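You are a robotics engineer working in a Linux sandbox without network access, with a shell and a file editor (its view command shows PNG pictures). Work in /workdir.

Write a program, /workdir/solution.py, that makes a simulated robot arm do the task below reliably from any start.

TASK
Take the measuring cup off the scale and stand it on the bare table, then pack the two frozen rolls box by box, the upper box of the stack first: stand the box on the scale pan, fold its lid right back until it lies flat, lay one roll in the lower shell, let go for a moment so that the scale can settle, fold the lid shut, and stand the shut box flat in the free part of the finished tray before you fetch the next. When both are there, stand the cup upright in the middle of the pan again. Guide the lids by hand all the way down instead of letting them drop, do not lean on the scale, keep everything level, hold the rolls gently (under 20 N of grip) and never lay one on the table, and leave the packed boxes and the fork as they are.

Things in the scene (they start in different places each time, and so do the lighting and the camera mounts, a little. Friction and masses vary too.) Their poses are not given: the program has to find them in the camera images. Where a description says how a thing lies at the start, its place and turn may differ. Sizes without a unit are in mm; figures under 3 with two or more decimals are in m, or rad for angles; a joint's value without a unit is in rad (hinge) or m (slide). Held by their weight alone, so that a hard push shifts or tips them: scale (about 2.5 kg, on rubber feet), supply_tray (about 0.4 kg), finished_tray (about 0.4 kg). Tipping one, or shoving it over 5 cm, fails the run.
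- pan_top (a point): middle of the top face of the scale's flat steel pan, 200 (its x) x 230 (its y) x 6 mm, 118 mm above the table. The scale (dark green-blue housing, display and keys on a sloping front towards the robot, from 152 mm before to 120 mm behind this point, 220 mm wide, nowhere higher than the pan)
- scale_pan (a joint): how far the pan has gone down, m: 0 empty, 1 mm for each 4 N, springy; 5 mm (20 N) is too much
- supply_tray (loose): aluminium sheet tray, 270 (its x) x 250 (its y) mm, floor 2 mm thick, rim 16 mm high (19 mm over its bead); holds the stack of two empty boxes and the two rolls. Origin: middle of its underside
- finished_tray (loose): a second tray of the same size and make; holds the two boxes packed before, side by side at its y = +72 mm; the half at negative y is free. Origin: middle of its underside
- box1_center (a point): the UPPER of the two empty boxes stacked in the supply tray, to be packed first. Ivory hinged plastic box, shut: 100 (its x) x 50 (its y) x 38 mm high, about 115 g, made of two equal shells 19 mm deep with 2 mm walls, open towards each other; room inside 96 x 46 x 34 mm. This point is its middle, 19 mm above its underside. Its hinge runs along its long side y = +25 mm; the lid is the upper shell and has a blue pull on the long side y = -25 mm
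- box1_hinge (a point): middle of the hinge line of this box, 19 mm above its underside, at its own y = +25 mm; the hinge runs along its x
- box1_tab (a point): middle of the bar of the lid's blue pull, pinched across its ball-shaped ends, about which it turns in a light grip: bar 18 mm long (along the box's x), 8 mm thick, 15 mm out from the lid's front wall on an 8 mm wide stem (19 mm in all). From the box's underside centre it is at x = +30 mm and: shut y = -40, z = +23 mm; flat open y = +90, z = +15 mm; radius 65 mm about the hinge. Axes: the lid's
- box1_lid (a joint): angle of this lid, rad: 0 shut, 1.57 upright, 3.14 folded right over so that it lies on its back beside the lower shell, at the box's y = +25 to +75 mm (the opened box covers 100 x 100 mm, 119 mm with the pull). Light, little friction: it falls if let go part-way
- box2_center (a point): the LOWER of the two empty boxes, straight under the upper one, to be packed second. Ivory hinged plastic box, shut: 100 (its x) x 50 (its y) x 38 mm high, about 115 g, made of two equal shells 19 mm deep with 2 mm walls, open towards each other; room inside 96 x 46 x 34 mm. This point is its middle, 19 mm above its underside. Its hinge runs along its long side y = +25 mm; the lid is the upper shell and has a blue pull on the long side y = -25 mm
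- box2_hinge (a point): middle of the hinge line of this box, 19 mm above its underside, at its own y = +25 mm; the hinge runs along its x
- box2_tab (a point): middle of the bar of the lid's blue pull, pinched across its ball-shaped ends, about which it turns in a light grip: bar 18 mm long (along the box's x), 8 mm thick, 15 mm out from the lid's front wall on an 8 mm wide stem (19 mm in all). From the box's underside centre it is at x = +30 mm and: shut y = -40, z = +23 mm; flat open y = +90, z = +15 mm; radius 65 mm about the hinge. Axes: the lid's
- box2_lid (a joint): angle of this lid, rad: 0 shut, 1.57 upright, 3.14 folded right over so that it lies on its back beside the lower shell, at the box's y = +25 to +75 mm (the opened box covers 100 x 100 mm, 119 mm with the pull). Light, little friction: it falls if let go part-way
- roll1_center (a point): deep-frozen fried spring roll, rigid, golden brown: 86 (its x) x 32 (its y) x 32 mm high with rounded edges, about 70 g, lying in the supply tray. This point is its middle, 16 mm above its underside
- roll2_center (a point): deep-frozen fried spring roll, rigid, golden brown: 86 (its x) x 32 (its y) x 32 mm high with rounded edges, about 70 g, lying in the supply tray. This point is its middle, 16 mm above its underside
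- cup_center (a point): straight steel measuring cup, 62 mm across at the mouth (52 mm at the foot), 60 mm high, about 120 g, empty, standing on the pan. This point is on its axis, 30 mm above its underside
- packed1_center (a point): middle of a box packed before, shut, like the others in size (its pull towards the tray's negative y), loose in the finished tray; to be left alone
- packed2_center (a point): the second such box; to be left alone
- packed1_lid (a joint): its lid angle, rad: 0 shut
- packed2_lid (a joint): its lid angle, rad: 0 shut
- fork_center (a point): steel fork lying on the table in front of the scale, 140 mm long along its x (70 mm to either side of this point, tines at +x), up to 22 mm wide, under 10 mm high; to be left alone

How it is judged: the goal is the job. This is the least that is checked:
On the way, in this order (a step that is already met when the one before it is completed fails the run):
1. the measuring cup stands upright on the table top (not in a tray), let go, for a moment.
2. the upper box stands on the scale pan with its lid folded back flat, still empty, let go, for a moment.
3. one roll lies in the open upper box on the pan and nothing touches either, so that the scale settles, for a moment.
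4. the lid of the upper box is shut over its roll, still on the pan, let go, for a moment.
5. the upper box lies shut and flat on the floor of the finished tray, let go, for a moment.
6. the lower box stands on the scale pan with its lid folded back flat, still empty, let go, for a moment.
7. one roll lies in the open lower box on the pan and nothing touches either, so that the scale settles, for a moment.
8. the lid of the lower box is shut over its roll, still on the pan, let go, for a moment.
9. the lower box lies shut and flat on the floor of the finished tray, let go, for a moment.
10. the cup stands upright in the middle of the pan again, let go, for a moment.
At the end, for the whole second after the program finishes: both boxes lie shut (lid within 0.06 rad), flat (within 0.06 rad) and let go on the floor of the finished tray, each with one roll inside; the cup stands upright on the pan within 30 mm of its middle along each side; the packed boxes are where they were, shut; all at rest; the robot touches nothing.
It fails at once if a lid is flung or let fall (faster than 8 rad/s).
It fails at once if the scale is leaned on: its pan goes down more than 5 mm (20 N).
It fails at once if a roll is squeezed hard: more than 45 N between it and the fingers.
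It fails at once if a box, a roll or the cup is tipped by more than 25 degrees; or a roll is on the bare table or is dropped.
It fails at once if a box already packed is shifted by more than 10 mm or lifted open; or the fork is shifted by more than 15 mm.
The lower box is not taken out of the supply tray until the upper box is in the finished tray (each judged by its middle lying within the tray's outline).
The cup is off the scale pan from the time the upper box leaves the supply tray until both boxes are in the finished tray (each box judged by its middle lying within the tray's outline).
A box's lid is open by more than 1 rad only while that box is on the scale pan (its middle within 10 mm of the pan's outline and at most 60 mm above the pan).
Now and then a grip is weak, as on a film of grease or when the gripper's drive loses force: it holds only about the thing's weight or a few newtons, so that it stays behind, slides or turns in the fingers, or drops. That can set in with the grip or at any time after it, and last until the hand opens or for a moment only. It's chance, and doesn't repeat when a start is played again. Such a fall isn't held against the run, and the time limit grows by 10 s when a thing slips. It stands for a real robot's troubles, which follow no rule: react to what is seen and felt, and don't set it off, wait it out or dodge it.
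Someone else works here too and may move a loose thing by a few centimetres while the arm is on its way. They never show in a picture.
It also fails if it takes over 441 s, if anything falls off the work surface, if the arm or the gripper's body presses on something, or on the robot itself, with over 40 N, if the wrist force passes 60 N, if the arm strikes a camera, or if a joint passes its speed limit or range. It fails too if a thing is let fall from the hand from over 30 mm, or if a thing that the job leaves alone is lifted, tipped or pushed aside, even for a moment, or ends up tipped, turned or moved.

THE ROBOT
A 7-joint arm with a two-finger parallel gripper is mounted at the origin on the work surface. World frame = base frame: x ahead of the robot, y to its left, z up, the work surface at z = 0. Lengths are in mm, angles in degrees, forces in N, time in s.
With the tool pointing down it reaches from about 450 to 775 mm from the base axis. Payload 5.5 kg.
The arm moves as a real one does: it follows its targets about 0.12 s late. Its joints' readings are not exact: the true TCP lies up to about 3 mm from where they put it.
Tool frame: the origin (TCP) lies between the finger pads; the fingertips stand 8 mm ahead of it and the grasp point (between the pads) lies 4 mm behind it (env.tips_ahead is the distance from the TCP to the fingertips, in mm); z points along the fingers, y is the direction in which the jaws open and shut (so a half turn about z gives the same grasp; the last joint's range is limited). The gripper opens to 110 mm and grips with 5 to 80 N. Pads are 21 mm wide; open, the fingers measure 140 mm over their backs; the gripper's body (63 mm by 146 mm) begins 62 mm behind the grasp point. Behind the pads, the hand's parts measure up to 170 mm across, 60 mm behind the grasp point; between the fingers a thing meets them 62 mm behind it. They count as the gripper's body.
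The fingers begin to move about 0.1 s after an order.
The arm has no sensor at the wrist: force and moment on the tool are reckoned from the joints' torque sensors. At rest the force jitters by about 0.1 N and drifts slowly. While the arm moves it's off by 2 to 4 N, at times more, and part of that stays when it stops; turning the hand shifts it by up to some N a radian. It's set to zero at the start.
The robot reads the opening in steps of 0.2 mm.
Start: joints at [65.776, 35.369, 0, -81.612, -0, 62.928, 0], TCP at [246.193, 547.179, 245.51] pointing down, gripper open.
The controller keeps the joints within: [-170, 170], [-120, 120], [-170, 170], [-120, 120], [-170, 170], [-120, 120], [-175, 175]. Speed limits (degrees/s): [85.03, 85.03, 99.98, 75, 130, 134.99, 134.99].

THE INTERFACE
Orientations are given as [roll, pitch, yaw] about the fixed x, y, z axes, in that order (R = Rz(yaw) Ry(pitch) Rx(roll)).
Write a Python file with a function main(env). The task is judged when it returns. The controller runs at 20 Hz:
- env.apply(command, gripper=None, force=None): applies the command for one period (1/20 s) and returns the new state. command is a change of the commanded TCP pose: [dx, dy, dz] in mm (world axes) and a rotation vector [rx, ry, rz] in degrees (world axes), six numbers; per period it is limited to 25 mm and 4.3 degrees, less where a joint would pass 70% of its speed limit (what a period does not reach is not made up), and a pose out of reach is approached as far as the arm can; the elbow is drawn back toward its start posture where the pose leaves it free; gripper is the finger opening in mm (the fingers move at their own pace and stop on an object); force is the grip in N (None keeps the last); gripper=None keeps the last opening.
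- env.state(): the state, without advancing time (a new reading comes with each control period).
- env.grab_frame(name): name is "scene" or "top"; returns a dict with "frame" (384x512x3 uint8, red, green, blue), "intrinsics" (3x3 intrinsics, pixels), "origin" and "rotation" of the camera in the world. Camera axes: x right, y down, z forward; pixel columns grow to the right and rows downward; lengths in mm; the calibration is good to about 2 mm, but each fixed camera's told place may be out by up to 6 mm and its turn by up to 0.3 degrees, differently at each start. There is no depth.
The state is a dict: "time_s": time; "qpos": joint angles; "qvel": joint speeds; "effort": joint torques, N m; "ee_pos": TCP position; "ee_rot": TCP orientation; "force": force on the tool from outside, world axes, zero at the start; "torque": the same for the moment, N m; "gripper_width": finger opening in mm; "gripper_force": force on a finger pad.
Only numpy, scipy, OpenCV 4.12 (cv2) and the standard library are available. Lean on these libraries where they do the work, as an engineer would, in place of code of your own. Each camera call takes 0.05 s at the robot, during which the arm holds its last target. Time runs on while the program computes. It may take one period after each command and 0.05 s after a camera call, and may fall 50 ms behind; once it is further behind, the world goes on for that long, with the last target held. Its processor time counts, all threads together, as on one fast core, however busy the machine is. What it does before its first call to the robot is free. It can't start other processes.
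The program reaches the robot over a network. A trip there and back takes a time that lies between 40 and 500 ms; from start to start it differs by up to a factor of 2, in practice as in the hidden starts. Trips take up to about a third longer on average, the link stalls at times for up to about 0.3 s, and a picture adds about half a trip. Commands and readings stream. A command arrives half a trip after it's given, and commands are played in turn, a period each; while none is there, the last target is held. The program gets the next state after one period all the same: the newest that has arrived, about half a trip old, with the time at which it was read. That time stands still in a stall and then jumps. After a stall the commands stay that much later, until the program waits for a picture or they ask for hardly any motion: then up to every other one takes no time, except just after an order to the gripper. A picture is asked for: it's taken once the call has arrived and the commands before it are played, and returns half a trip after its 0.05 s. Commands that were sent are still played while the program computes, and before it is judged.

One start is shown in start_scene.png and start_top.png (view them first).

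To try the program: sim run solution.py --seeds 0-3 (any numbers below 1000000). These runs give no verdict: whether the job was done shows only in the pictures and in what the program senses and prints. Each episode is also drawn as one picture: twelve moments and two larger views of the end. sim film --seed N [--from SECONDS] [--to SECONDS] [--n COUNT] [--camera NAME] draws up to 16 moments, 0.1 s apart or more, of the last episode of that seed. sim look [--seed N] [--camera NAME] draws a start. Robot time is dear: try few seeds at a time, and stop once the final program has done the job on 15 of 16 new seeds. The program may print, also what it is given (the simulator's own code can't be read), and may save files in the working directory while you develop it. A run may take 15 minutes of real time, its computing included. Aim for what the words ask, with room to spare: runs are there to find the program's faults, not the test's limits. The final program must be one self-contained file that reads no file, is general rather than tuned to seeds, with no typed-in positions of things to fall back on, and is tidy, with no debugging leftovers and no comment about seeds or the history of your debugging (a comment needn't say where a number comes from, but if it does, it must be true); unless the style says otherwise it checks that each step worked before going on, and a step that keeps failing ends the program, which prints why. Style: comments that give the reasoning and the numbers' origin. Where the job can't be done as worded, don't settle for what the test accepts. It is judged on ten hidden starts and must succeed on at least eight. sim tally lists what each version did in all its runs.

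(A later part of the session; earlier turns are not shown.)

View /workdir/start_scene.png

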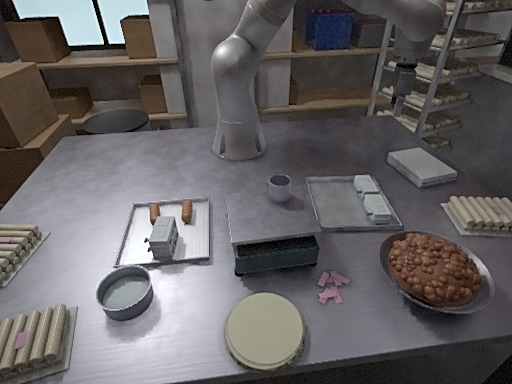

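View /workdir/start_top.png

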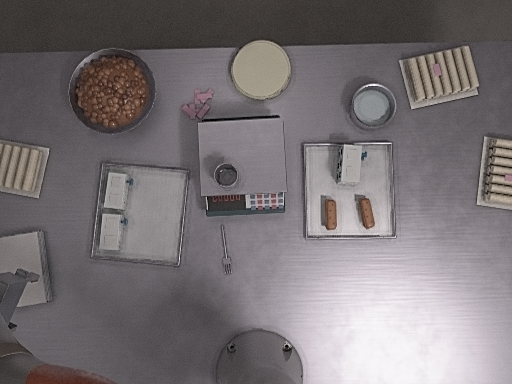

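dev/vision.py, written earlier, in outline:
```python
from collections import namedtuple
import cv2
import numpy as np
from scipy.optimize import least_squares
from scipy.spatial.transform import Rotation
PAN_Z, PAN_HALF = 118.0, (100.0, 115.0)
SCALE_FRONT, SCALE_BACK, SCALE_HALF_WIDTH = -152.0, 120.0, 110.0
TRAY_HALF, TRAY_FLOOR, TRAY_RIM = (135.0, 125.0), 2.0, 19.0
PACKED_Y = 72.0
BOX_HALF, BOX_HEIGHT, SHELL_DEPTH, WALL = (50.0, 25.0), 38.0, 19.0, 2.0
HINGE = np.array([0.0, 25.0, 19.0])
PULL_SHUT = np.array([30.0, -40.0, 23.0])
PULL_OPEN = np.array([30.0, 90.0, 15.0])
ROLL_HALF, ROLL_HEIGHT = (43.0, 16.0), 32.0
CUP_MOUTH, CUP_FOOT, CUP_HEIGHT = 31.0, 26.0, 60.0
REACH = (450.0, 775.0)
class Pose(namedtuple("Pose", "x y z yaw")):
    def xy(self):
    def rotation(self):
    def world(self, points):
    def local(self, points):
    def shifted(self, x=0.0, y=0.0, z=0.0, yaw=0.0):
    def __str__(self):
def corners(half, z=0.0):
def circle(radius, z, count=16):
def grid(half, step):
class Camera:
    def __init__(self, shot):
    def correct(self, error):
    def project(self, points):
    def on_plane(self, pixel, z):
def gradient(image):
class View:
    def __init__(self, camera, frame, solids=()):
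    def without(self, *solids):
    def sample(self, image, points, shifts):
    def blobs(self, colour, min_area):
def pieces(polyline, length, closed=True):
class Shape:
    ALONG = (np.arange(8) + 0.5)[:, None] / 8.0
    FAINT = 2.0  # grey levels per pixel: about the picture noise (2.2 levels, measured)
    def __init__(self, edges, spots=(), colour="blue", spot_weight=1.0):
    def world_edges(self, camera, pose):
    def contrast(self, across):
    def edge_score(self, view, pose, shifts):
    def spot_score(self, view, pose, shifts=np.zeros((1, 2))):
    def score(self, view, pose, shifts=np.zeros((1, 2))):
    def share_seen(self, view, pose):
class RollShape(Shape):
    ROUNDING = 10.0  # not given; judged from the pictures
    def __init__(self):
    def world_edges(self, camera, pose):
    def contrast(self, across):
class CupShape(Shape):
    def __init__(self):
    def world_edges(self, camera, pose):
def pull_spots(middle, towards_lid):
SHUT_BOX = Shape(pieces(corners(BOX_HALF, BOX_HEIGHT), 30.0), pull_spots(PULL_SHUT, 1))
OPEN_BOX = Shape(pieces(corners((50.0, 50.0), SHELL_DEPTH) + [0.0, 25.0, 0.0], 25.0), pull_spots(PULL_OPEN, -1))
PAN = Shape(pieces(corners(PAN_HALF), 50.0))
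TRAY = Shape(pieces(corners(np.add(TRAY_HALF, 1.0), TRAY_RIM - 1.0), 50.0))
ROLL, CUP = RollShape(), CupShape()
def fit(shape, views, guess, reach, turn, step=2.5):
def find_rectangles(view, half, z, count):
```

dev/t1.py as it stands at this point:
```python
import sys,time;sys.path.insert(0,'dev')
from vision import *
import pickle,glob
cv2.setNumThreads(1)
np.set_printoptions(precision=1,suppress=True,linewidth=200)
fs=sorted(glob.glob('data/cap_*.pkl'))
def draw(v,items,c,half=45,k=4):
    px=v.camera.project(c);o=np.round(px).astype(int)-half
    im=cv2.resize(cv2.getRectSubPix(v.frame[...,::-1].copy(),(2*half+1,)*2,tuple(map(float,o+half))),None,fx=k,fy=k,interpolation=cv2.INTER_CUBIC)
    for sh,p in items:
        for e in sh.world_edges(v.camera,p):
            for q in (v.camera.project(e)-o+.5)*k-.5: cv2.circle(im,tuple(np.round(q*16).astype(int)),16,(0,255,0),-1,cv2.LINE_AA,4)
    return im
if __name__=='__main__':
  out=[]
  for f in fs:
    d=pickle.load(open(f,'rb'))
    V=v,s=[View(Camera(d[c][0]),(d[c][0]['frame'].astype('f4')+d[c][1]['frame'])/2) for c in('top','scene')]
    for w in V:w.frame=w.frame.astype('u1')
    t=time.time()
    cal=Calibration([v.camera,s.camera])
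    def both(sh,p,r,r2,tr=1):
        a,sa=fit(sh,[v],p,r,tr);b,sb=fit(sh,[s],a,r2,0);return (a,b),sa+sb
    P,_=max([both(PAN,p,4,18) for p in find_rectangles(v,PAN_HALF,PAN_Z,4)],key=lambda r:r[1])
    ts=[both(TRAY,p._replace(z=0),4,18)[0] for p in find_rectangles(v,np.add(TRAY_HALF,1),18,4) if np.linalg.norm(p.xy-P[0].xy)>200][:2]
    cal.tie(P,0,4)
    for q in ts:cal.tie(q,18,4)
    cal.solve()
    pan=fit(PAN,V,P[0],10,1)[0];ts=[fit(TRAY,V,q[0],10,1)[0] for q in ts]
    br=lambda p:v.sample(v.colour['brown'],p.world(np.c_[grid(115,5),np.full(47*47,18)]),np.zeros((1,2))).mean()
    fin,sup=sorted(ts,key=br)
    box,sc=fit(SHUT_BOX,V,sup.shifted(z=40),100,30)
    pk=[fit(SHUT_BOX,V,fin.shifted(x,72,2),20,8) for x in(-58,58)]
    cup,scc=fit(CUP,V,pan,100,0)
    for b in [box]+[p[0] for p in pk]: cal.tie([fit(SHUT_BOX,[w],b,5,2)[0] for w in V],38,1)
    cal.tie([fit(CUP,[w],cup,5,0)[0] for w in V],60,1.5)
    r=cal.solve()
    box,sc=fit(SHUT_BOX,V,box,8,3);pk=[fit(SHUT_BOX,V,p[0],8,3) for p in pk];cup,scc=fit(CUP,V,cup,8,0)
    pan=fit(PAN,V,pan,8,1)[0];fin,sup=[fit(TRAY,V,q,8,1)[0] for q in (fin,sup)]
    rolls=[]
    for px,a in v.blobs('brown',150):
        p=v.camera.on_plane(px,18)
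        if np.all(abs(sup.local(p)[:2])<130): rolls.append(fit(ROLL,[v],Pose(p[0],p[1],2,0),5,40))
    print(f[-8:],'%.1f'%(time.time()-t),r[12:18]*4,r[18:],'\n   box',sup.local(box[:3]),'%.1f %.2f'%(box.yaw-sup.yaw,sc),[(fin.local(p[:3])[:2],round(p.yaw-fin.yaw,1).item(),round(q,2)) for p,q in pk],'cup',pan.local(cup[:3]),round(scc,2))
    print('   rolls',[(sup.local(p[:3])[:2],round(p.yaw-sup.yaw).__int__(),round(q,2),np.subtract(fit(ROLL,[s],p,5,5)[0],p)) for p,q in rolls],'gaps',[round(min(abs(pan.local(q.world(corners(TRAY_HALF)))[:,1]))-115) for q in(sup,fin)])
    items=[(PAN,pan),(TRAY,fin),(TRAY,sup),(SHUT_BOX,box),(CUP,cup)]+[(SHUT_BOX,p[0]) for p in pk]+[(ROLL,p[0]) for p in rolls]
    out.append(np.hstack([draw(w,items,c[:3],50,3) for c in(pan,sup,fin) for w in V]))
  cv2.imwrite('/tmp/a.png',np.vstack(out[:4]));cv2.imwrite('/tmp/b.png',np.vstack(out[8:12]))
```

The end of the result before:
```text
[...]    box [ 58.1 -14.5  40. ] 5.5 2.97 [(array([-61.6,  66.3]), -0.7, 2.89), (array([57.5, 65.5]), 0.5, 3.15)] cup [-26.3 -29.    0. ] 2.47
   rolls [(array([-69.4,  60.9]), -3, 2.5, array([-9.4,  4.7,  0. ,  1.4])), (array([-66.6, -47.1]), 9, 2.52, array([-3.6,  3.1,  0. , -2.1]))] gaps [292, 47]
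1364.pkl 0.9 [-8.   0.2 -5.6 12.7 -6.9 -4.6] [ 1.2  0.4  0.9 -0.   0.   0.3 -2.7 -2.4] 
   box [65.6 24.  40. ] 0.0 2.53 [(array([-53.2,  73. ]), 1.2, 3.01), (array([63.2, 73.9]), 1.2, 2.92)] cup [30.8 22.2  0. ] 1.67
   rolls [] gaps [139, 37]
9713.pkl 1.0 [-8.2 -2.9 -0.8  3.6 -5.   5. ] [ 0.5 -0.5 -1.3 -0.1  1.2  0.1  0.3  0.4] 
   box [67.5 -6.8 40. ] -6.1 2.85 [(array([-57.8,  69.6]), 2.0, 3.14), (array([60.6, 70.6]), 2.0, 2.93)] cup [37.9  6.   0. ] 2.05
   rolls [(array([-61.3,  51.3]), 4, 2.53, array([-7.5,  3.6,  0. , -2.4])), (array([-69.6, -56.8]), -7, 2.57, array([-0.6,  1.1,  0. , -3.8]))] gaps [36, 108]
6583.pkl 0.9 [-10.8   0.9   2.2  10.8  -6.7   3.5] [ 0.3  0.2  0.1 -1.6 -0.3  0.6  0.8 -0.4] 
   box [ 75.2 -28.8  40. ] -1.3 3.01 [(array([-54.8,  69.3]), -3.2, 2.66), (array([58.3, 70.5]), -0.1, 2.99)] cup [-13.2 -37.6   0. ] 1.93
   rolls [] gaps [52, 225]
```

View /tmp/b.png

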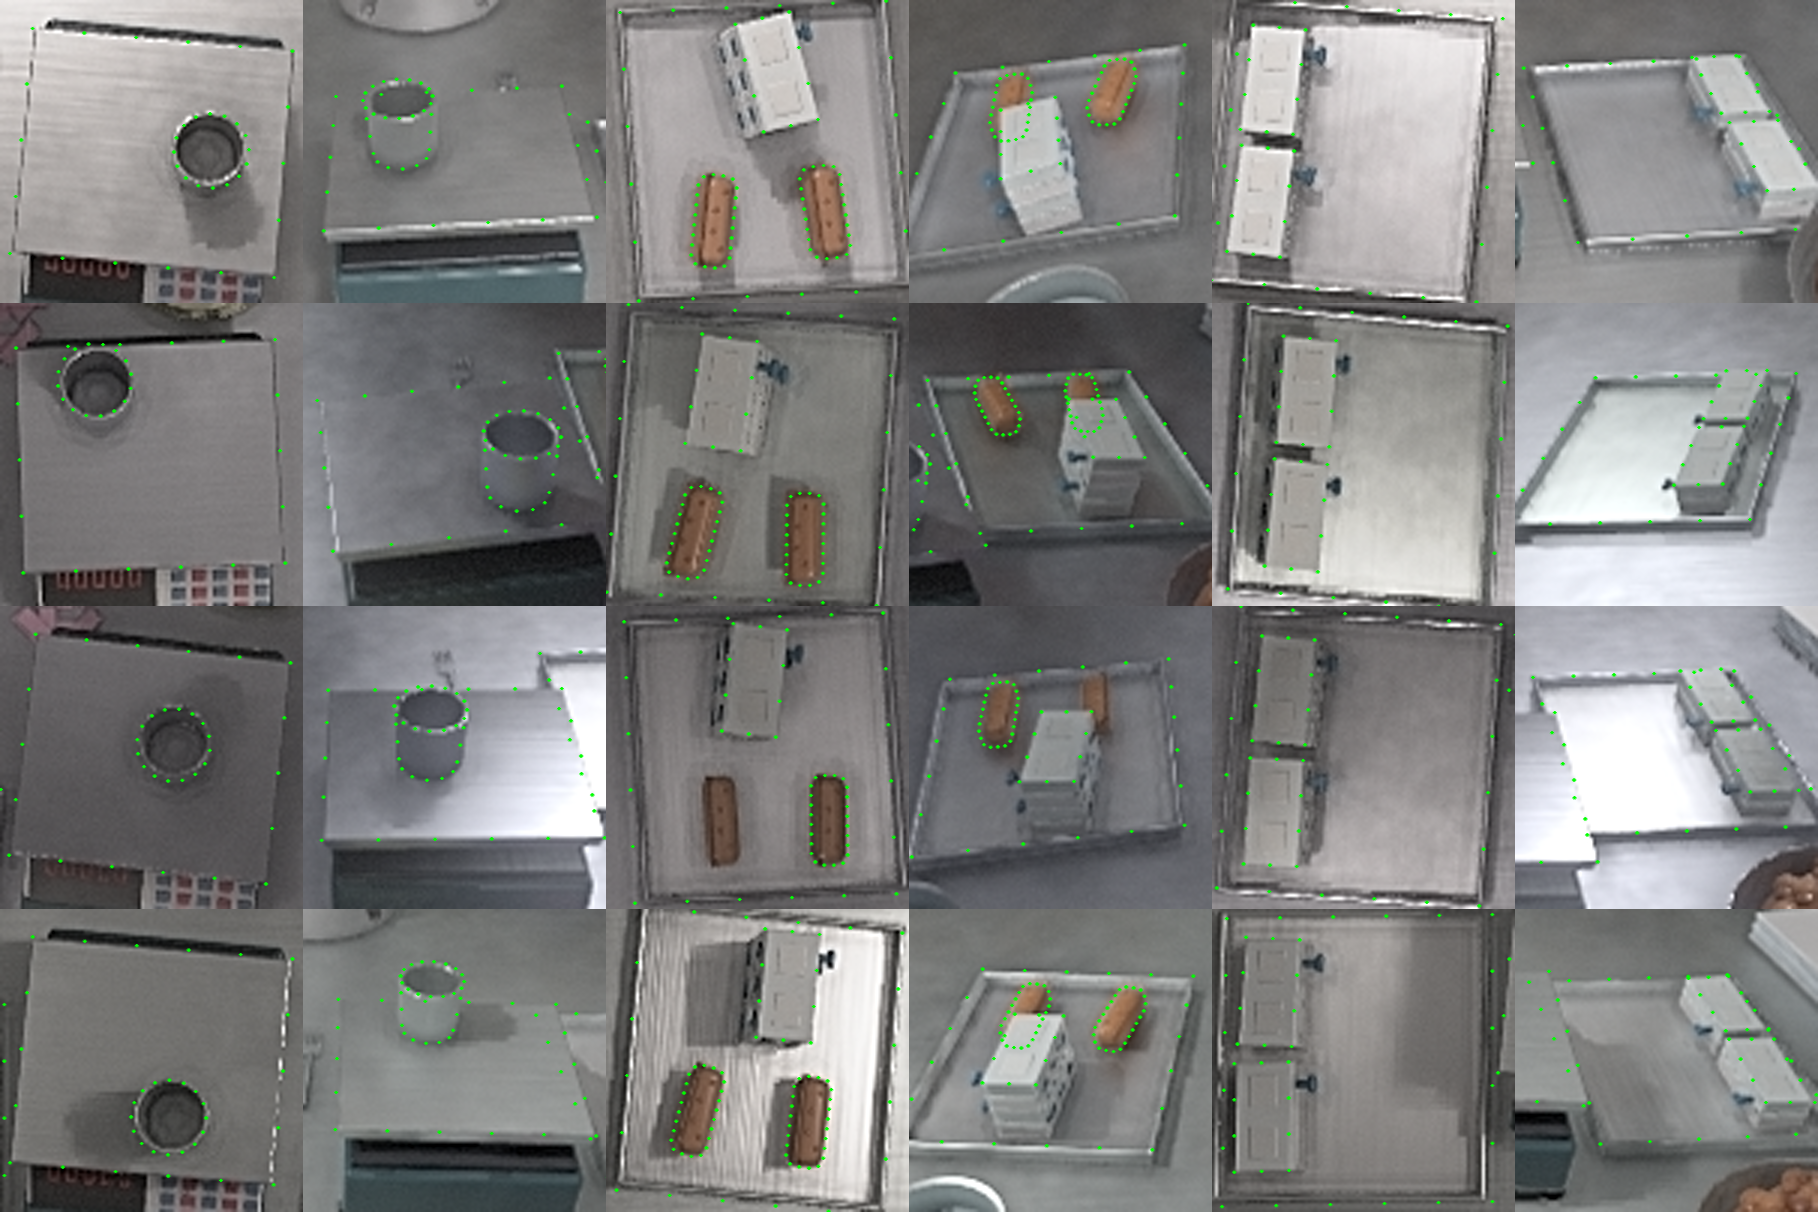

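```bash
cd /workdir; cat >> dev/t1.py <<'E'
E
sed -i 's|^    items=\[|    ALL.append((V,pan,fin,sup,box,cup,pk)); print([(round(a),v.camera.on_plane(px,18).round()) for px,a in v.blobs("brown",100) if px[1]>150]) if len(rolls)<2 else 0\n    items=[|; s|^  out=\[\]|  out=[];ALL=[]|' dev/t1.py
cat >> dev/t1.py <<'E'
  def avg(k,ci,f,us,vs):
    acc=[]
    for i,A in enumerate(ALL):
        if i==2:continue
        U,W=np.meshgrid(us,vs);p=A[0][ci].camera.project(A[k].world(f(U,W))).astype('f4')
        acc.append(cv2.remap(A[0][ci].frame[...,::-1].copy(),p[...,0],p[...,1],cv2.INTER_CUBIC))
    im=np.mean(acc,0).astype('u1')
    for j,u in enumerate(us):
        if u%20==0: im[:8+8*(u==0),j]=(0,255,255)
    for j,u in enumerate(vs):
        if u%20==0: im[j,:8+8*(u==0)]=(0,255,255)
    return im
  r=np.arange(180,-180,-.5)
  a=avg(1,0,lambda U,W:np.dstack([W,U,U*0]),r,r);b=avg(1,1,lambda U,W:np.dstack([U*0+120,-U,W]),r,r)
  r2=np.arange(60,-60,-1/6).round(5)
  c=avg(5,0,lambda U,W:np.dstack([W,U,U*0+60]),r2,r2);e=avg(5,1,lambda U,W:np.dstack([W,U,U*0+60]),r2,r2)
  cv2.imwrite('/tmp/a.png',np.vstack([np.hstack([a,b]),np.hstack([c,e])]))
E
python3 dev/t1.py | grep '^\[' 
```

View /tmp/a.png

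```text
[(149, array([ 412., -319.,   18.])), (137, array([ 407., -220.,   18.])), (404, array([  1., 581.,  18.]))]
[(134, array([ 455., -271.,   18.])), (169, array([ 447., -376.,   18.])), (1590, array([ 11., 503.,  18.]))]
[(157, array([ 421., -301.,   18.])), (1849, array([-37., 521.,  18.]))]
[(658, array([-11., 556.,  18.]))]
[(136, array([438., 473.,  18.])), (2487, array([ -7., 504.,  18.]))]
```

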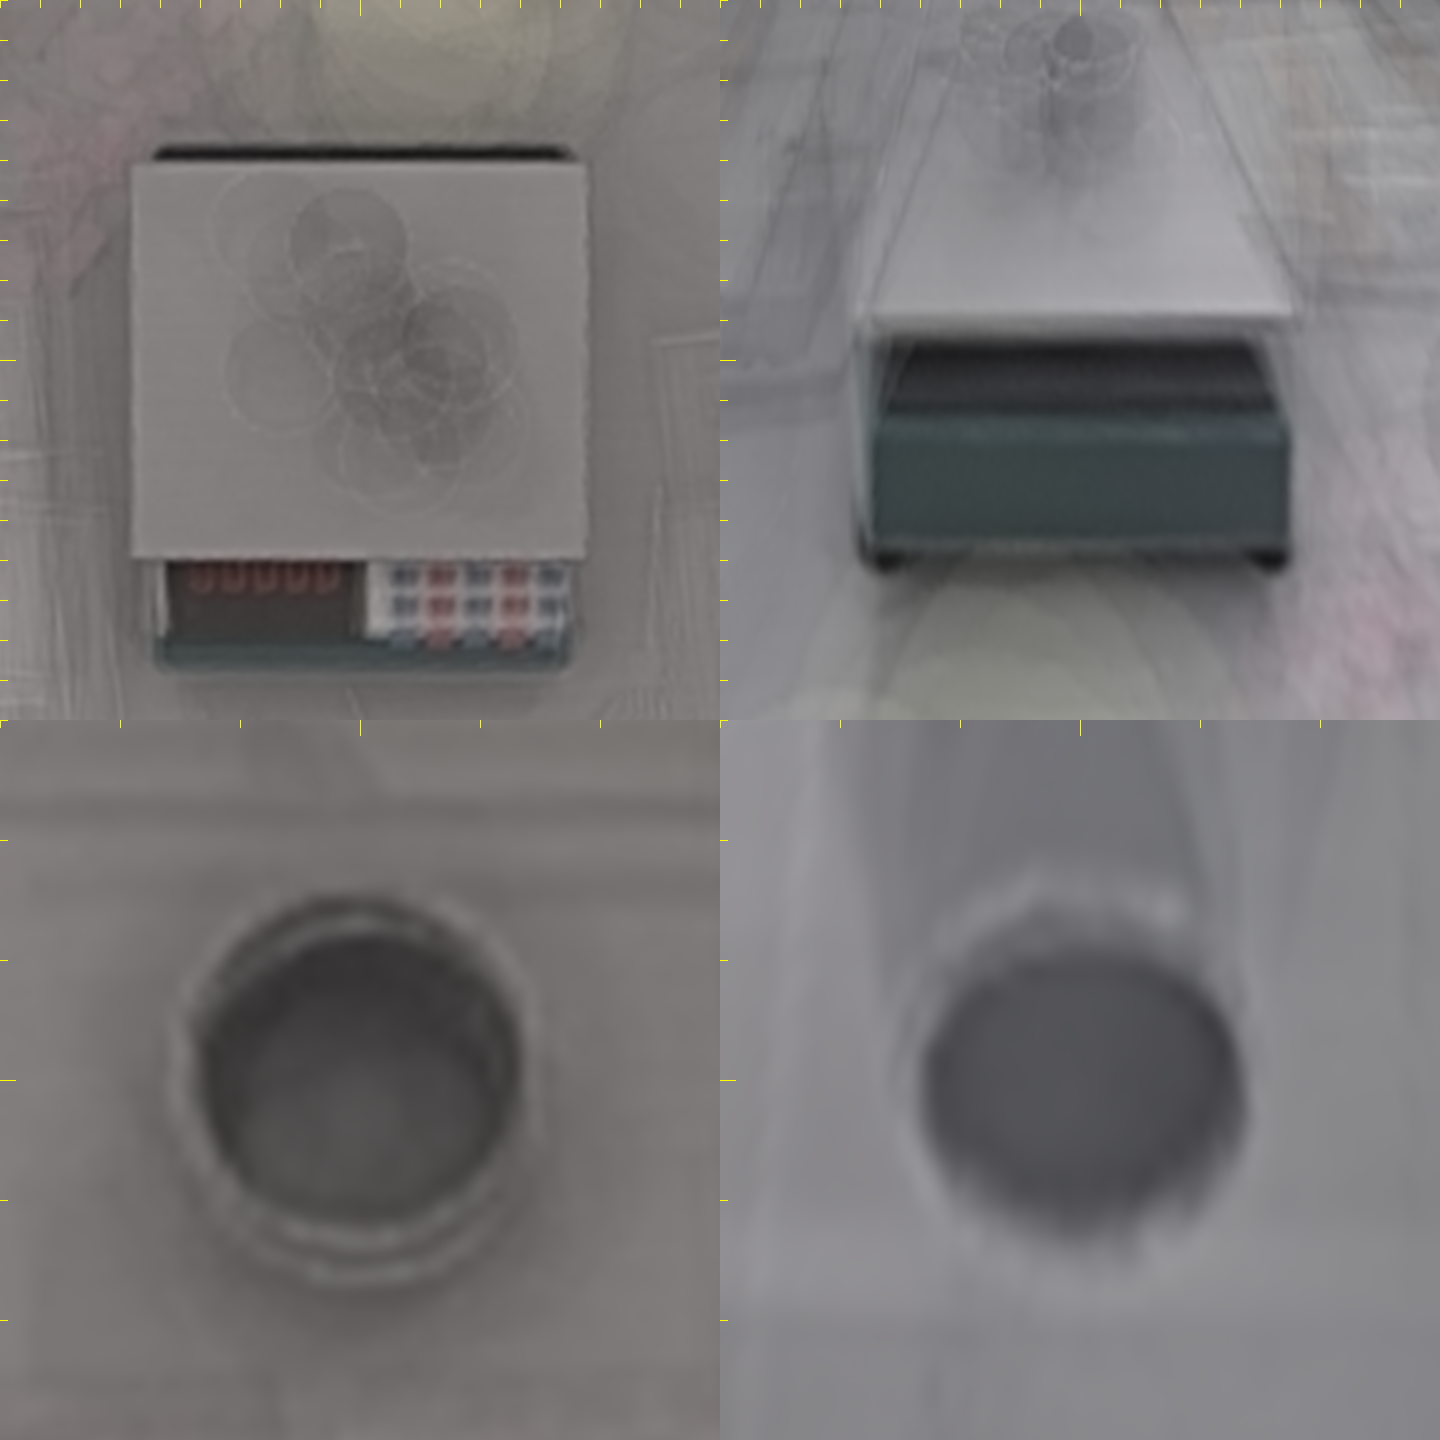

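```bash
cd /workdir; cat >> dev/t1.py <<'E'
  pickle.dump(ALL,open('/tmp/all.pkl','wb'))
E
python3 dev/t1.py >/dev/null; cat > dev/t2.py <<'E'
import sys;sys.path.insert(0,'dev')
from t1 import *
ALL=pickle.load(open('/tmp/all.pkl','rb'));del ALL[2]
class Disc(Shape):
    def contrast(s,a): return np.maximum(-a,0)
for r,z in((26,60),(27,60),(28,60),(29,60),(30,60),(28,58),(29,58)):
    sh=Disc(pieces(circle(r,z),20));R=[]
    for V,pan,fin,sup,box,cup,pk in ALL:
        a,b=[fit(sh,[w],cup,6,0) for w in V];R.append([a[1],b[1],*(a[0].xy-b[0].xy)])
    print(r,z,np.round(np.mean(R,0),2).tolist(),np.round(np.std(R,0),2).tolist())
rows=[]
for i in(1,9,12,14):
    V,pan,fin,sup=ALL[i][:4];v=V[0];c=v.camera.project(sup.world([-62,0,18])).astype(int)
    sl=np.s_[c[1]-25:c[1]+25,c[0]-35:c[0]+35]
    rows.append(np.hstack([v.frame[sl][...,::-1],np.dstack([v.colour['brown'][sl]*255]*3).astype('u1')]))
cv2.imwrite('/tmp/a.png',cv2.resize(np.vstack([np.hstack(rows[:2]),np.hstack(rows[2:])]),None,fx=6,fy=6,interpolation=0))
E
python3 dev/t2.py
```

View /tmp/a.png

```text
26 60 [0.92, 0.71, -1.07, -1.91] [0.12, 0.29, 8.17, 5.65]
27 60 [0.84, 0.69, -1.11, -2.65] [0.13, 0.22, 8.85, 5.7]
28 60 [0.75, 0.63, -2.39, 0.04] [0.12, 0.17, 7.47, 4.7]
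29 60 [0.71, 0.61, -2.09, 0.19] [0.1, 0.17, 6.24, 5.77]
30 60 [0.73, 0.6, -4.76, 0.72] [0.1, 0.16, 6.14, 4.8]
28 58 [0.75, 0.64, -2.48, 0.48] [0.12, 0.17, 7.71, 5.77]
29 58 [0.71, 0.62, -3.78, 0.61] [0.11, 0.17, 7.07, 5.37]
```

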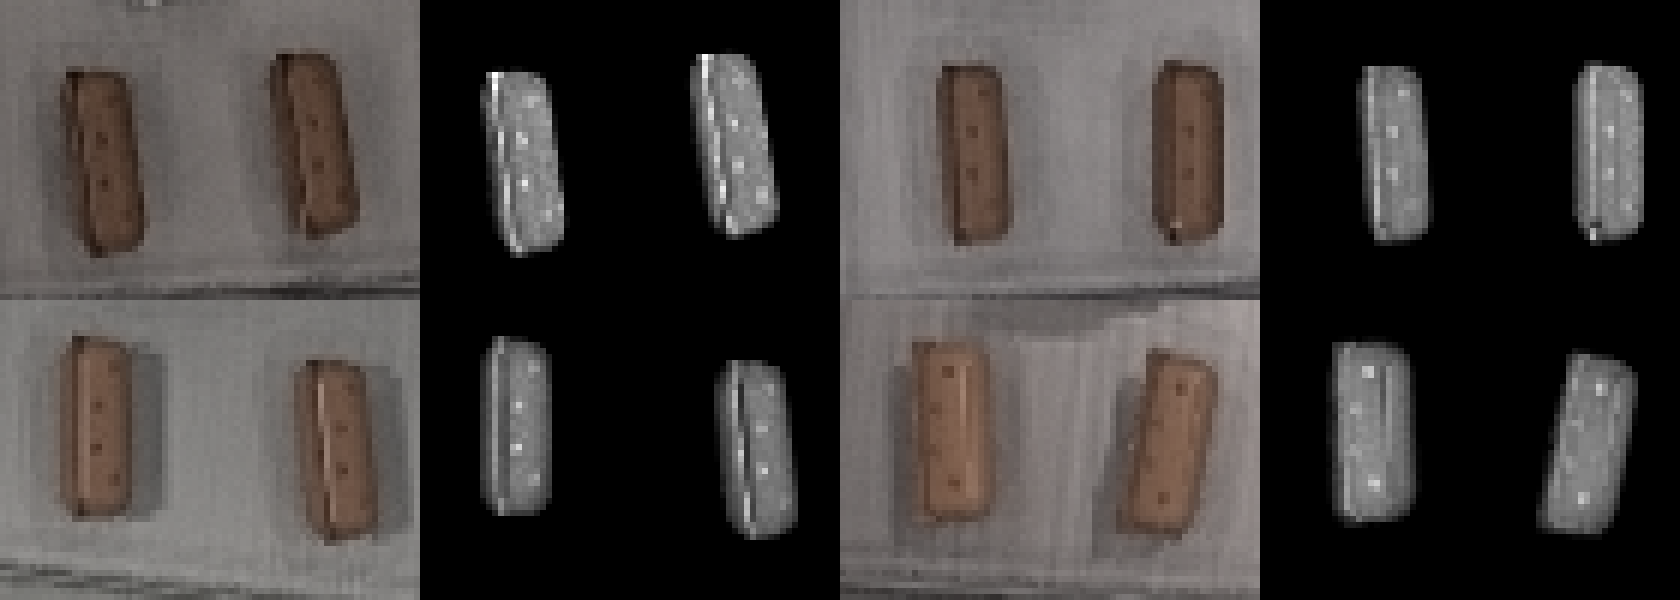

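```bash
cd /workdir; sed -i 's/np.maximum(-a,0)/np.maximum(a,0)/' dev/t2.py; python3 dev/t2.py
```

```text
26 60 [2.25, 2.52, -0.0, 0.39] [0.29, 0.38, 1.65, 1.29]
27 60 [2.41, 2.54, 0.35, 0.35] [0.29, 0.38, 1.77, 1.36]
28 60 [2.4, 2.47, 0.78, 0.37] [0.29, 0.38, 1.94, 1.46]
29 60 [2.2, 2.3, 1.06, 0.44] [0.3, 0.38, 2.01, 1.46]
30 60 [1.77, 2.01, 1.8, -0.07] [0.31, 0.41, 2.23, 1.51]
28 58 [2.4, 2.48, 3.67, 0.13] [0.29, 0.38, 1.85, 1.26]
29 58 [2.21, 2.33, 4.04, 0.06] [0.29, 0.38, 1.93, 1.45]
```

```bash
cd /workdir; cat > dev/arm.py <<'E'


# ---------------------------------------------------------------------------
# The arm
# ---------------------------------------------------------------------------
PERIOD = 0.05
SHOULDER_Z, UPPER_ARM, FOREARM, WRIST_TO_TCP = 360.0, 420.0, 400.0, 275.5  # these reproduce the given start pose
JOINT_SPEEDS = 0.6 * np.array([85.0, 85.0, 75.0, 135.0, 135.0])  # joints 1, 2, 4, 6, 7; commands are cut at 70 %


def joint_angles(poses):
    """Joints 1, 2, 4, 6 and 7 for tool-down poses [x, y, z, heading] with the elbow upright."""
    x, y, z, heading = np.transpose(poses)
    radius, rise = np.hypot(x, y), z + WRIST_TO_TCP - SHOULDER_Z
    cosine = (radius ** 2 + rise ** 2 - UPPER_ARM ** 2 - FOREARM ** 2) / (2.0 * UPPER_ARM * FOREARM)
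    elbow = np.arccos(np.clip(cosine, -1.0, 1.0))
    shoulder = np.arctan2(radius, rise) - np.arctan2(FOREARM * np.sin(elbow), UPPER_ARM + FOREARM * np.cos(elbow))
    base = np.arctan2(y, x)
    return np.degrees([base, shoulder, elbow, np.pi - shoulder - elbow, base - np.radians(heading)]).T


def tool_down(heading):
    """Tool orientation; at heading 0 the jaws close along the world's y."""
    return Rotation.from_euler("xyz", [180.0, 0.0, heading - 180.0], degrees=True)


class Arm:
    def __init__(self, env):
        self.env, self.state = env, env.state()
        self.turn = Rotation.from_euler("xyz", self.state["ee_rot"], degrees=True)
        self.target = self.pose

    @property
    def pose(self):
        return Pose(*self.state["ee_pos"], self.state["ee_rot"][2] % 360.0 - 180.0)

    def step(self, target=None, **grip):
        target = self.target if target is None else Pose(*target)
        turn = tool_down(target.yaw)
        command = [*np.subtract(target, self.target)[:3], *(turn * self.turn.inv()).as_rotvec(degrees=True)]
        self.state = self.env.apply(command, **grip)
        self.target, self.turn = target, turn

    def wait(self, seconds):
        for _ in range(round(seconds / PERIOD)):
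            self.step()

    def move(self, *waypoints, speed=300.0, ramp=0.4):
        corners_ = np.array([self.target, *waypoints], float)
        path = np.concatenate([np.linspace(a, b, 20, endpoint=False) for a, b in zip(corners_, corners_[1:])] + [corners_[-1:]])
        change = np.diff(path, axis=0)
        need = np.column_stack([np.linalg.norm(change[:, :3], axis=1) / speed, np.abs(change[:, 3]) / 80.0,
                                np.abs(np.diff(joint_angles(path), axis=0)) / JOINT_SPEEDS])
        times = np.append(0.0, np.cumsum(need.max(1) + 1e-6))
        width = max(1, round(ramp / PERIOD))
        ticks = np.arange(2 - width, np.ceil(times[-1] / PERIOD) + width) * PERIOD
        targets = [np.convolve(np.interp(ticks, times, column), np.ones(width) / width, "valid") for column in path.T]
        for target in np.transpose(targets):
            self.step(target)
E
cat > dev/log.py <<'E'
import pickle,time,numpy as np
class Log:
    def __init__(s,env): s.e=env;s.tips_ahead=env.tips_ahead;s.S=[];s.F=[];s.cmd=np.zeros(6);s.t=0
    def state(s): return s.e.state()
    def apply(s,c,gripper=None,force=None):
        st=s.e.apply(c,gripper=gripper,force=force);s.cmd=s.cmd+c;s.S.append((st,s.cmd,gripper,force));s.t=st['time_s'];return st
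    def grab_frame(s,n):
        f=s.e.grab_frame(n);s.F.append((n,s.t,len(s.S),f));return f
    def save(s,name): pickle.dump((s.S,s.F),open('/workdir/data/%s.pkl'%name,'wb'))
E
cat > dev/e1_tail.py <<'E'
def main(env):
    env=Log(env);arm=Arm(env)
    f=env.grab_frame('top');g=env.grab_frame('scene');v=View(Camera(f),f['frame'])
    pan=fit(PAN,[v],find_rectangles(v,PAN_HALF,PAN_Z,1)[0],4,1)[0];print(pan)
    assert abs(pan.y)<150
    def look():
        arm.wait(1);env.grab_frame('top');env.grab_frame('scene');print(arm.target,arm.pose,arm.state['force'].round(2),arm.state['time_s'])
    p=pan.shifted(-40,-70)
    arm.move(Pose(550,300,240,0),Pose(p.x,p.y,240,0));look()
    arm.move(Pose(p.x,p.y,240,90));look()
    arm.step(gripper=0,force=10);arm.wait(1.5);look()
    arm.move(Pose(p.x,p.y,142,90),speed=100);look()
    f0=arm.state['force'][2]
    for k in range(400):
        if arm.state['force'][2]-f0>5 or arm.target.z<119:break
        arm.step(arm.target._replace(z=max(arm.target.z-.25,arm.pose.z-2)))
    look()
    arm.move(Pose(p.x,p.y,142,90),speed=10);look()
    arm.move(Pose(p.x,p.y,200,90),speed=50);arm.step(gripper=70);arm.wait(1)
    arm.move(Pose(500,-330,200,0));look()
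    arm.move(Pose(500,-330,120,0),speed=50);look()
    arm.move(Pose(500,-330,105,0),speed=5);look()
    arm.move(Pose(500,-330,120,0),speed=5);look()
    env.save('e1')
E
cat dev/vision.py dev/arm.py dev/log.py dev/e1_tail.py > dev/e1.py; sim run dev/e1.py --seeds 3
cat > dev/plot.py <<'E'
import cv2,numpy as np
def plot(t,series,fn,W=1700,H=190):
    ims=[]
    for name,Y in series:
        Y=np.array(Y,float).reshape(len(t),-1);im=np.full((H,W,3),255,'u1');lo,hi=Y.min(),Y.max()+1e-6
        X=lambda t_:(t_-t[0])/(t[-1]-t[0])*(W-60)+55
        for tt in np.arange(np.ceil(t[0]),t[-1],max(1,int((t[-1]-t[0])/30))):
            cv2.line(im,(int(X(tt)),0),(int(X(tt)),H),(225,)*3);cv2.putText(im,'%d'%tt,(int(X(tt)),H-2),0,.35,(0,0,0))
        for val in np.linspace(lo,hi,5):
            y=int((hi-val)/(hi-lo)*(H-25)+12);cv2.line(im,(55,y),(W,y),(225,)*3);cv2.putText(im,'%.1f'%val,(0,y+4),0,.4,(0,0,0))
        for y,c in zip(Y.T,[(0,0,255),(0,160,0),(255,0,0),(0,0,0)]):
            cv2.polylines(im,[np.c_[X(t),(hi-y)/(hi-lo)*(H-25)+12].astype('i4')],False,c)
        cv2.putText(im,name,(70,14),0,.5,(0,0,0));ims.append(im)
    cv2.imwrite(fn,np.vstack(ims))
if __name__=='__main__':
    import sys,pickle
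    S,F=pickle.load(open('data/%s.pkl'%sys.argv[1],'rb'))[:2]
    if len(sys.argv)>2:S=[s for s in S if float(sys.argv[2])<=s[0]['time_s']<=float(sys.argv[3])]
    g=lambda k:np.array([s[0][k] for s in S]);t=g('time_s');P=g('ee_pos')
    plot(t,[('xy',P[:,:2]-P[0,:2]),('z',P[:,2]),('F',g('force')),('T',g('torque')),('w',g('gripper_width')),('gf',g('gripper_force'))],'/tmp/p.png')
E
python3 dev/plot.py e1
```

View /tmp/p.png

```text
seed 3: ran (50.73 s, 0.24 s of it while the program computed)
  peaks (forces smoothed over 0.04 s; joint_speed as a share of its limit): {'wrist_N': 10.98, 'joint_speed': 0.54}
  printed:
    (673.7, -8.2, 118.0; 1.5 deg)
    (635.6, -79.3, 240.0; 0.0 deg) (635.6, -79.3, 240.0; -0.0 deg) [-0.72 -0.75 -1.33] 5.175
    (635.6, -79.3, 240.0; 90.0 deg) (635.6, -79.3, 240.0; 90.0 deg) [-0.82 -0.52 -1.91] 8.8333
    (635.6, -79.3, 240.0; 90.0 deg) (635.6, -79.3, 240.0; 90.0 deg) [-1.02 -0.1  -2.2 ] 12.475
    (635.6, -79.3, 142.0; 90.0 deg) (635.6, -79.3, 142.0; 90.0 deg) [-0.19 -0.89 -1.09] 15.9583
    (635.6, -79.3, 124.4; 90.0 deg) (635.6, -79.3, 124.8; 90.0 deg) [-3.83 -0.28 10.03] 22.575
    (635.6, -79.3, 142.0; 90.0 deg) (635.6, -79.3, 142.0; 90.0 deg) [-0.7   0.12 -2.63] 26.7917
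    (500.0, -330.0, 200.0; 0.0 deg) (500.0, -330.0, 200.0; -0.0 deg) [-0.3  -2.29 -1.16] 32.95
    (500.0, -330.0, 120.0; 0.0 deg) (500.0, -330.0, 120.0; 0.0 deg) [ 0.25 -1.51 -0.98] 37.1167
    (500.0, -330.0, 105.0; 0.0 deg) (500.0, -330.0, 105.0; 0.0 deg) [-0.4  -2.45 -0.58] 42.65
    (500.0, -330.0, 120.0; 0.0 deg) (500.0, -330.0, 120.0; 0.0 deg) [ 0.15 -2.74 -2.72] 48.1333
seed 3 drawn, picture: /workdir/pics/film_17_3.png
1 run
```

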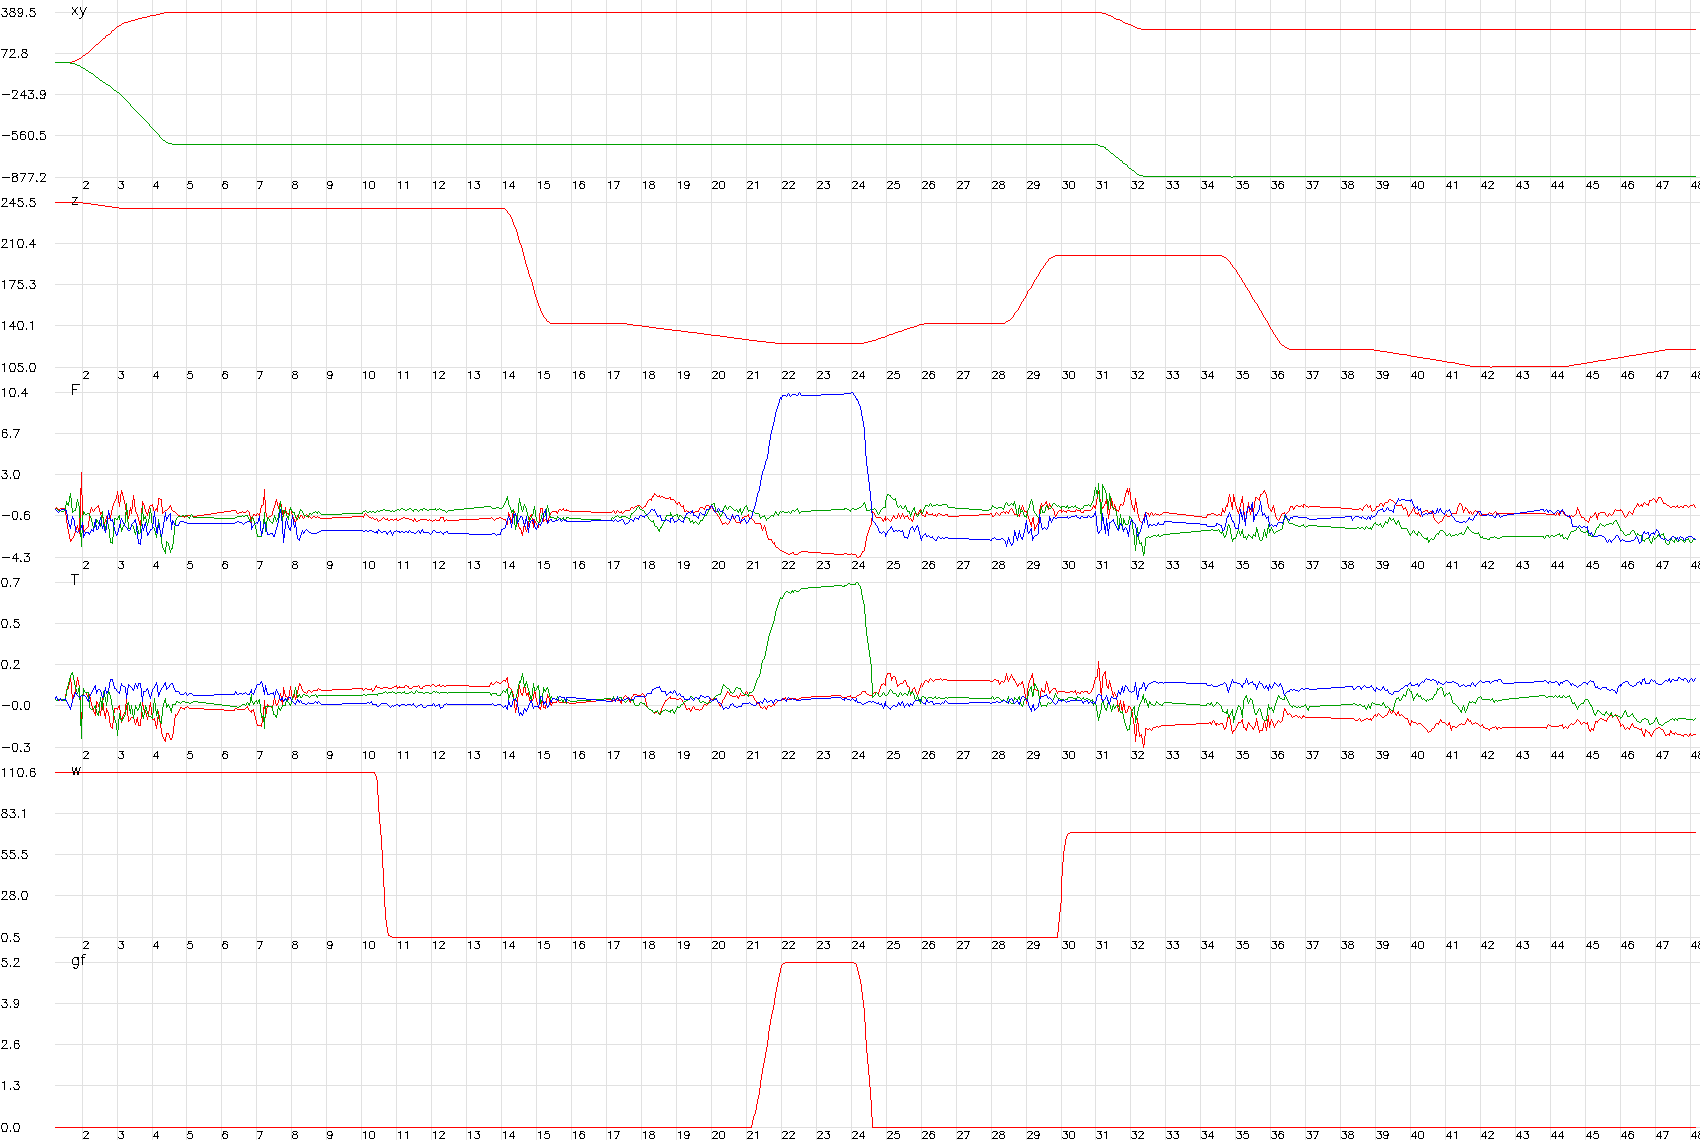

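```bash
cd /workdir; python3 -c "
import pickle,cv2,numpy as np,sys
sys.path.insert(0,'dev')
from vision import *
S,F=pickle.load(open('data/e1.pkl','rb'))
ims=[]
for k in (1,2,4,7,8):
  r=[]
  for n,t,i,f in F[2*k:2*k+2]:
    c=Camera(f).project(S[i-1][0]['ee_pos']+[0,0,20])
    r.append(cv2.resize(cv2.getRectSubPix(f['frame'][...,::-1].copy(),(120,120),tuple(c)),None,fx=3,fy=3,interpolation=2))
  ims.append(np.vstack(r))
cv2.imwrite('/tmp/a.png',np.hstack(ims))
for i,s in enumerate(S):
  if 21<s[0]['time_s']<22 or 10.2<s[0]['time_s']<10.9: print(i,round(s[0]['time_s'],2),s[0]['ee_pos'][2].round(2),(245.5+s[1][2]).round(2),s[0]['gripper_force'],s[0]['gripper_width'],s[2])
print([(n,t) for n,t,i,f in F])
"
```

View /tmp/a.png

```text
134 10.21 240.0 239.99 0.0 110.594 None
135 10.27 240.0 239.99 0.0 110.594 None
136 10.32 240.0 239.99 0.0 110.594 None
137 10.37 240.0 239.99 0.0 110.594 None
138 10.43 239.99 239.99 0.0 107.44800000000001 None
139 10.44 240.0 239.99 0.0 103.57600000000001 None
140 10.49 239.99 239.99 0.0 87.604 None
141 10.55 239.99 239.99 0.0 65.098 None
142 10.61 240.01 239.99 0.0 41.14 None
143 10.68 240.0 239.99 0.0 14.278 None
144 10.72 240.0 239.99 0.0 5.082 None
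145 10.78 240.0 239.99 0.0 1.694 None
146 10.82 240.0 239.99 0.0 0.726 None
147 10.87 240.0 239.99 0.0 0.484 None
306 21.02 128.23 126.54 0.0 0.484 None
307 21.07 128.04 126.29 0.0 0.484 None
308 21.1 127.91 126.04 0.0 0.484 None
309 21.15 127.74 125.9 0.0 0.484 None
310 21.22 127.48 125.73 0.3025818441892625 0.484 None
311 21.26 127.31 125.48 0.4434062206564704 0.484 None
312 21.32 127.11 125.3 0.7989300065673888 0.484 None
313 21.37 126.97 125.1 1.0563843198178802 0.484 None
314 21.42 126.82 124.96 1.349015163432341 0.484 None
315 21.48 126.6 124.81 1.7674757621716708 0.484 None
316 21.52 126.44 124.59 2.085477914661169 0.484 None
317 21.57 126.24 124.43 2.408649406861514 0.484 None
318 21.59 126.18 124.43 2.5543029318214394 0.484 None
319 21.64 126.01 124.43 2.875652054208331 0.484 None
320 21.73 125.7 124.43 3.4510276874061674 0.484 None
321 21.77 125.56 124.43 3.726146671688184 0.484 None
322 21.79 125.47 124.43 3.8768394518410787 0.484 None
323 21.84 125.34 124.43 4.152349720825441 0.484 None
324 21.92 125.09 124.43 4.59435144031886 0.484 None
325 21.97 124.94 124.43 4.878930232603302 0.484 None
[('top', 0), ('scene', 0), ('top', 5.175), ('scene', 5.175), ('top', 8.8333), ('scene', 8.8333), ('top', 12.475), ('scene', 12.475), ('top', 15.9583), ('scene', 15.9583), ('top', 22.575), ('scene', 22.575), ('top', 26.7917), ('scene', 26.7917), ('top', 32.95), ('scene', 32.95), ('top', 37.1167), ('scene', 37.1167), ('top', 42.65), ('scene', 42.65), ('top', 48.1333), ('scene', 48.1333)]
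```

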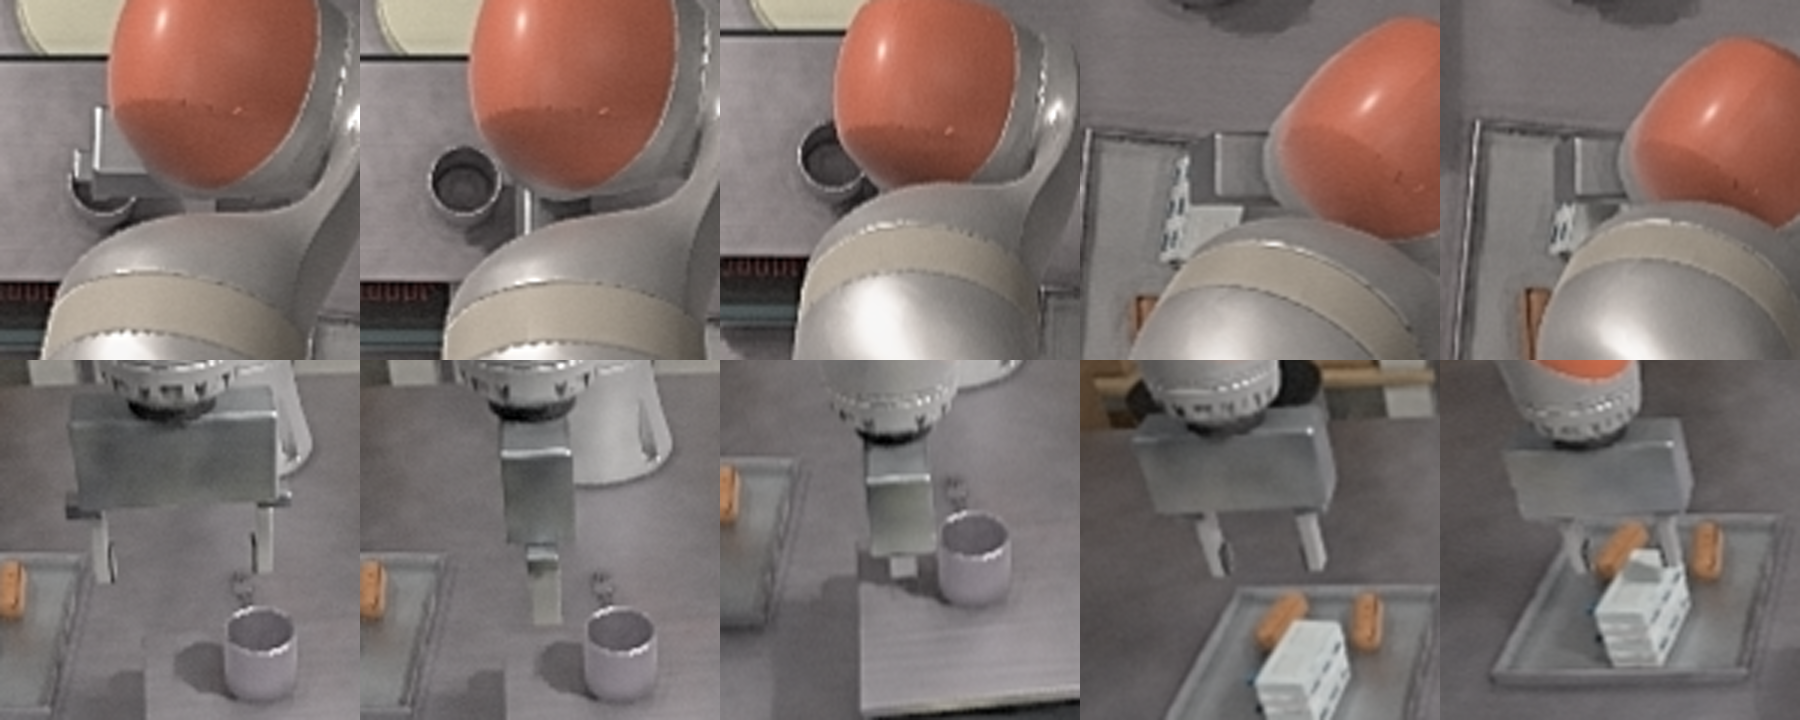

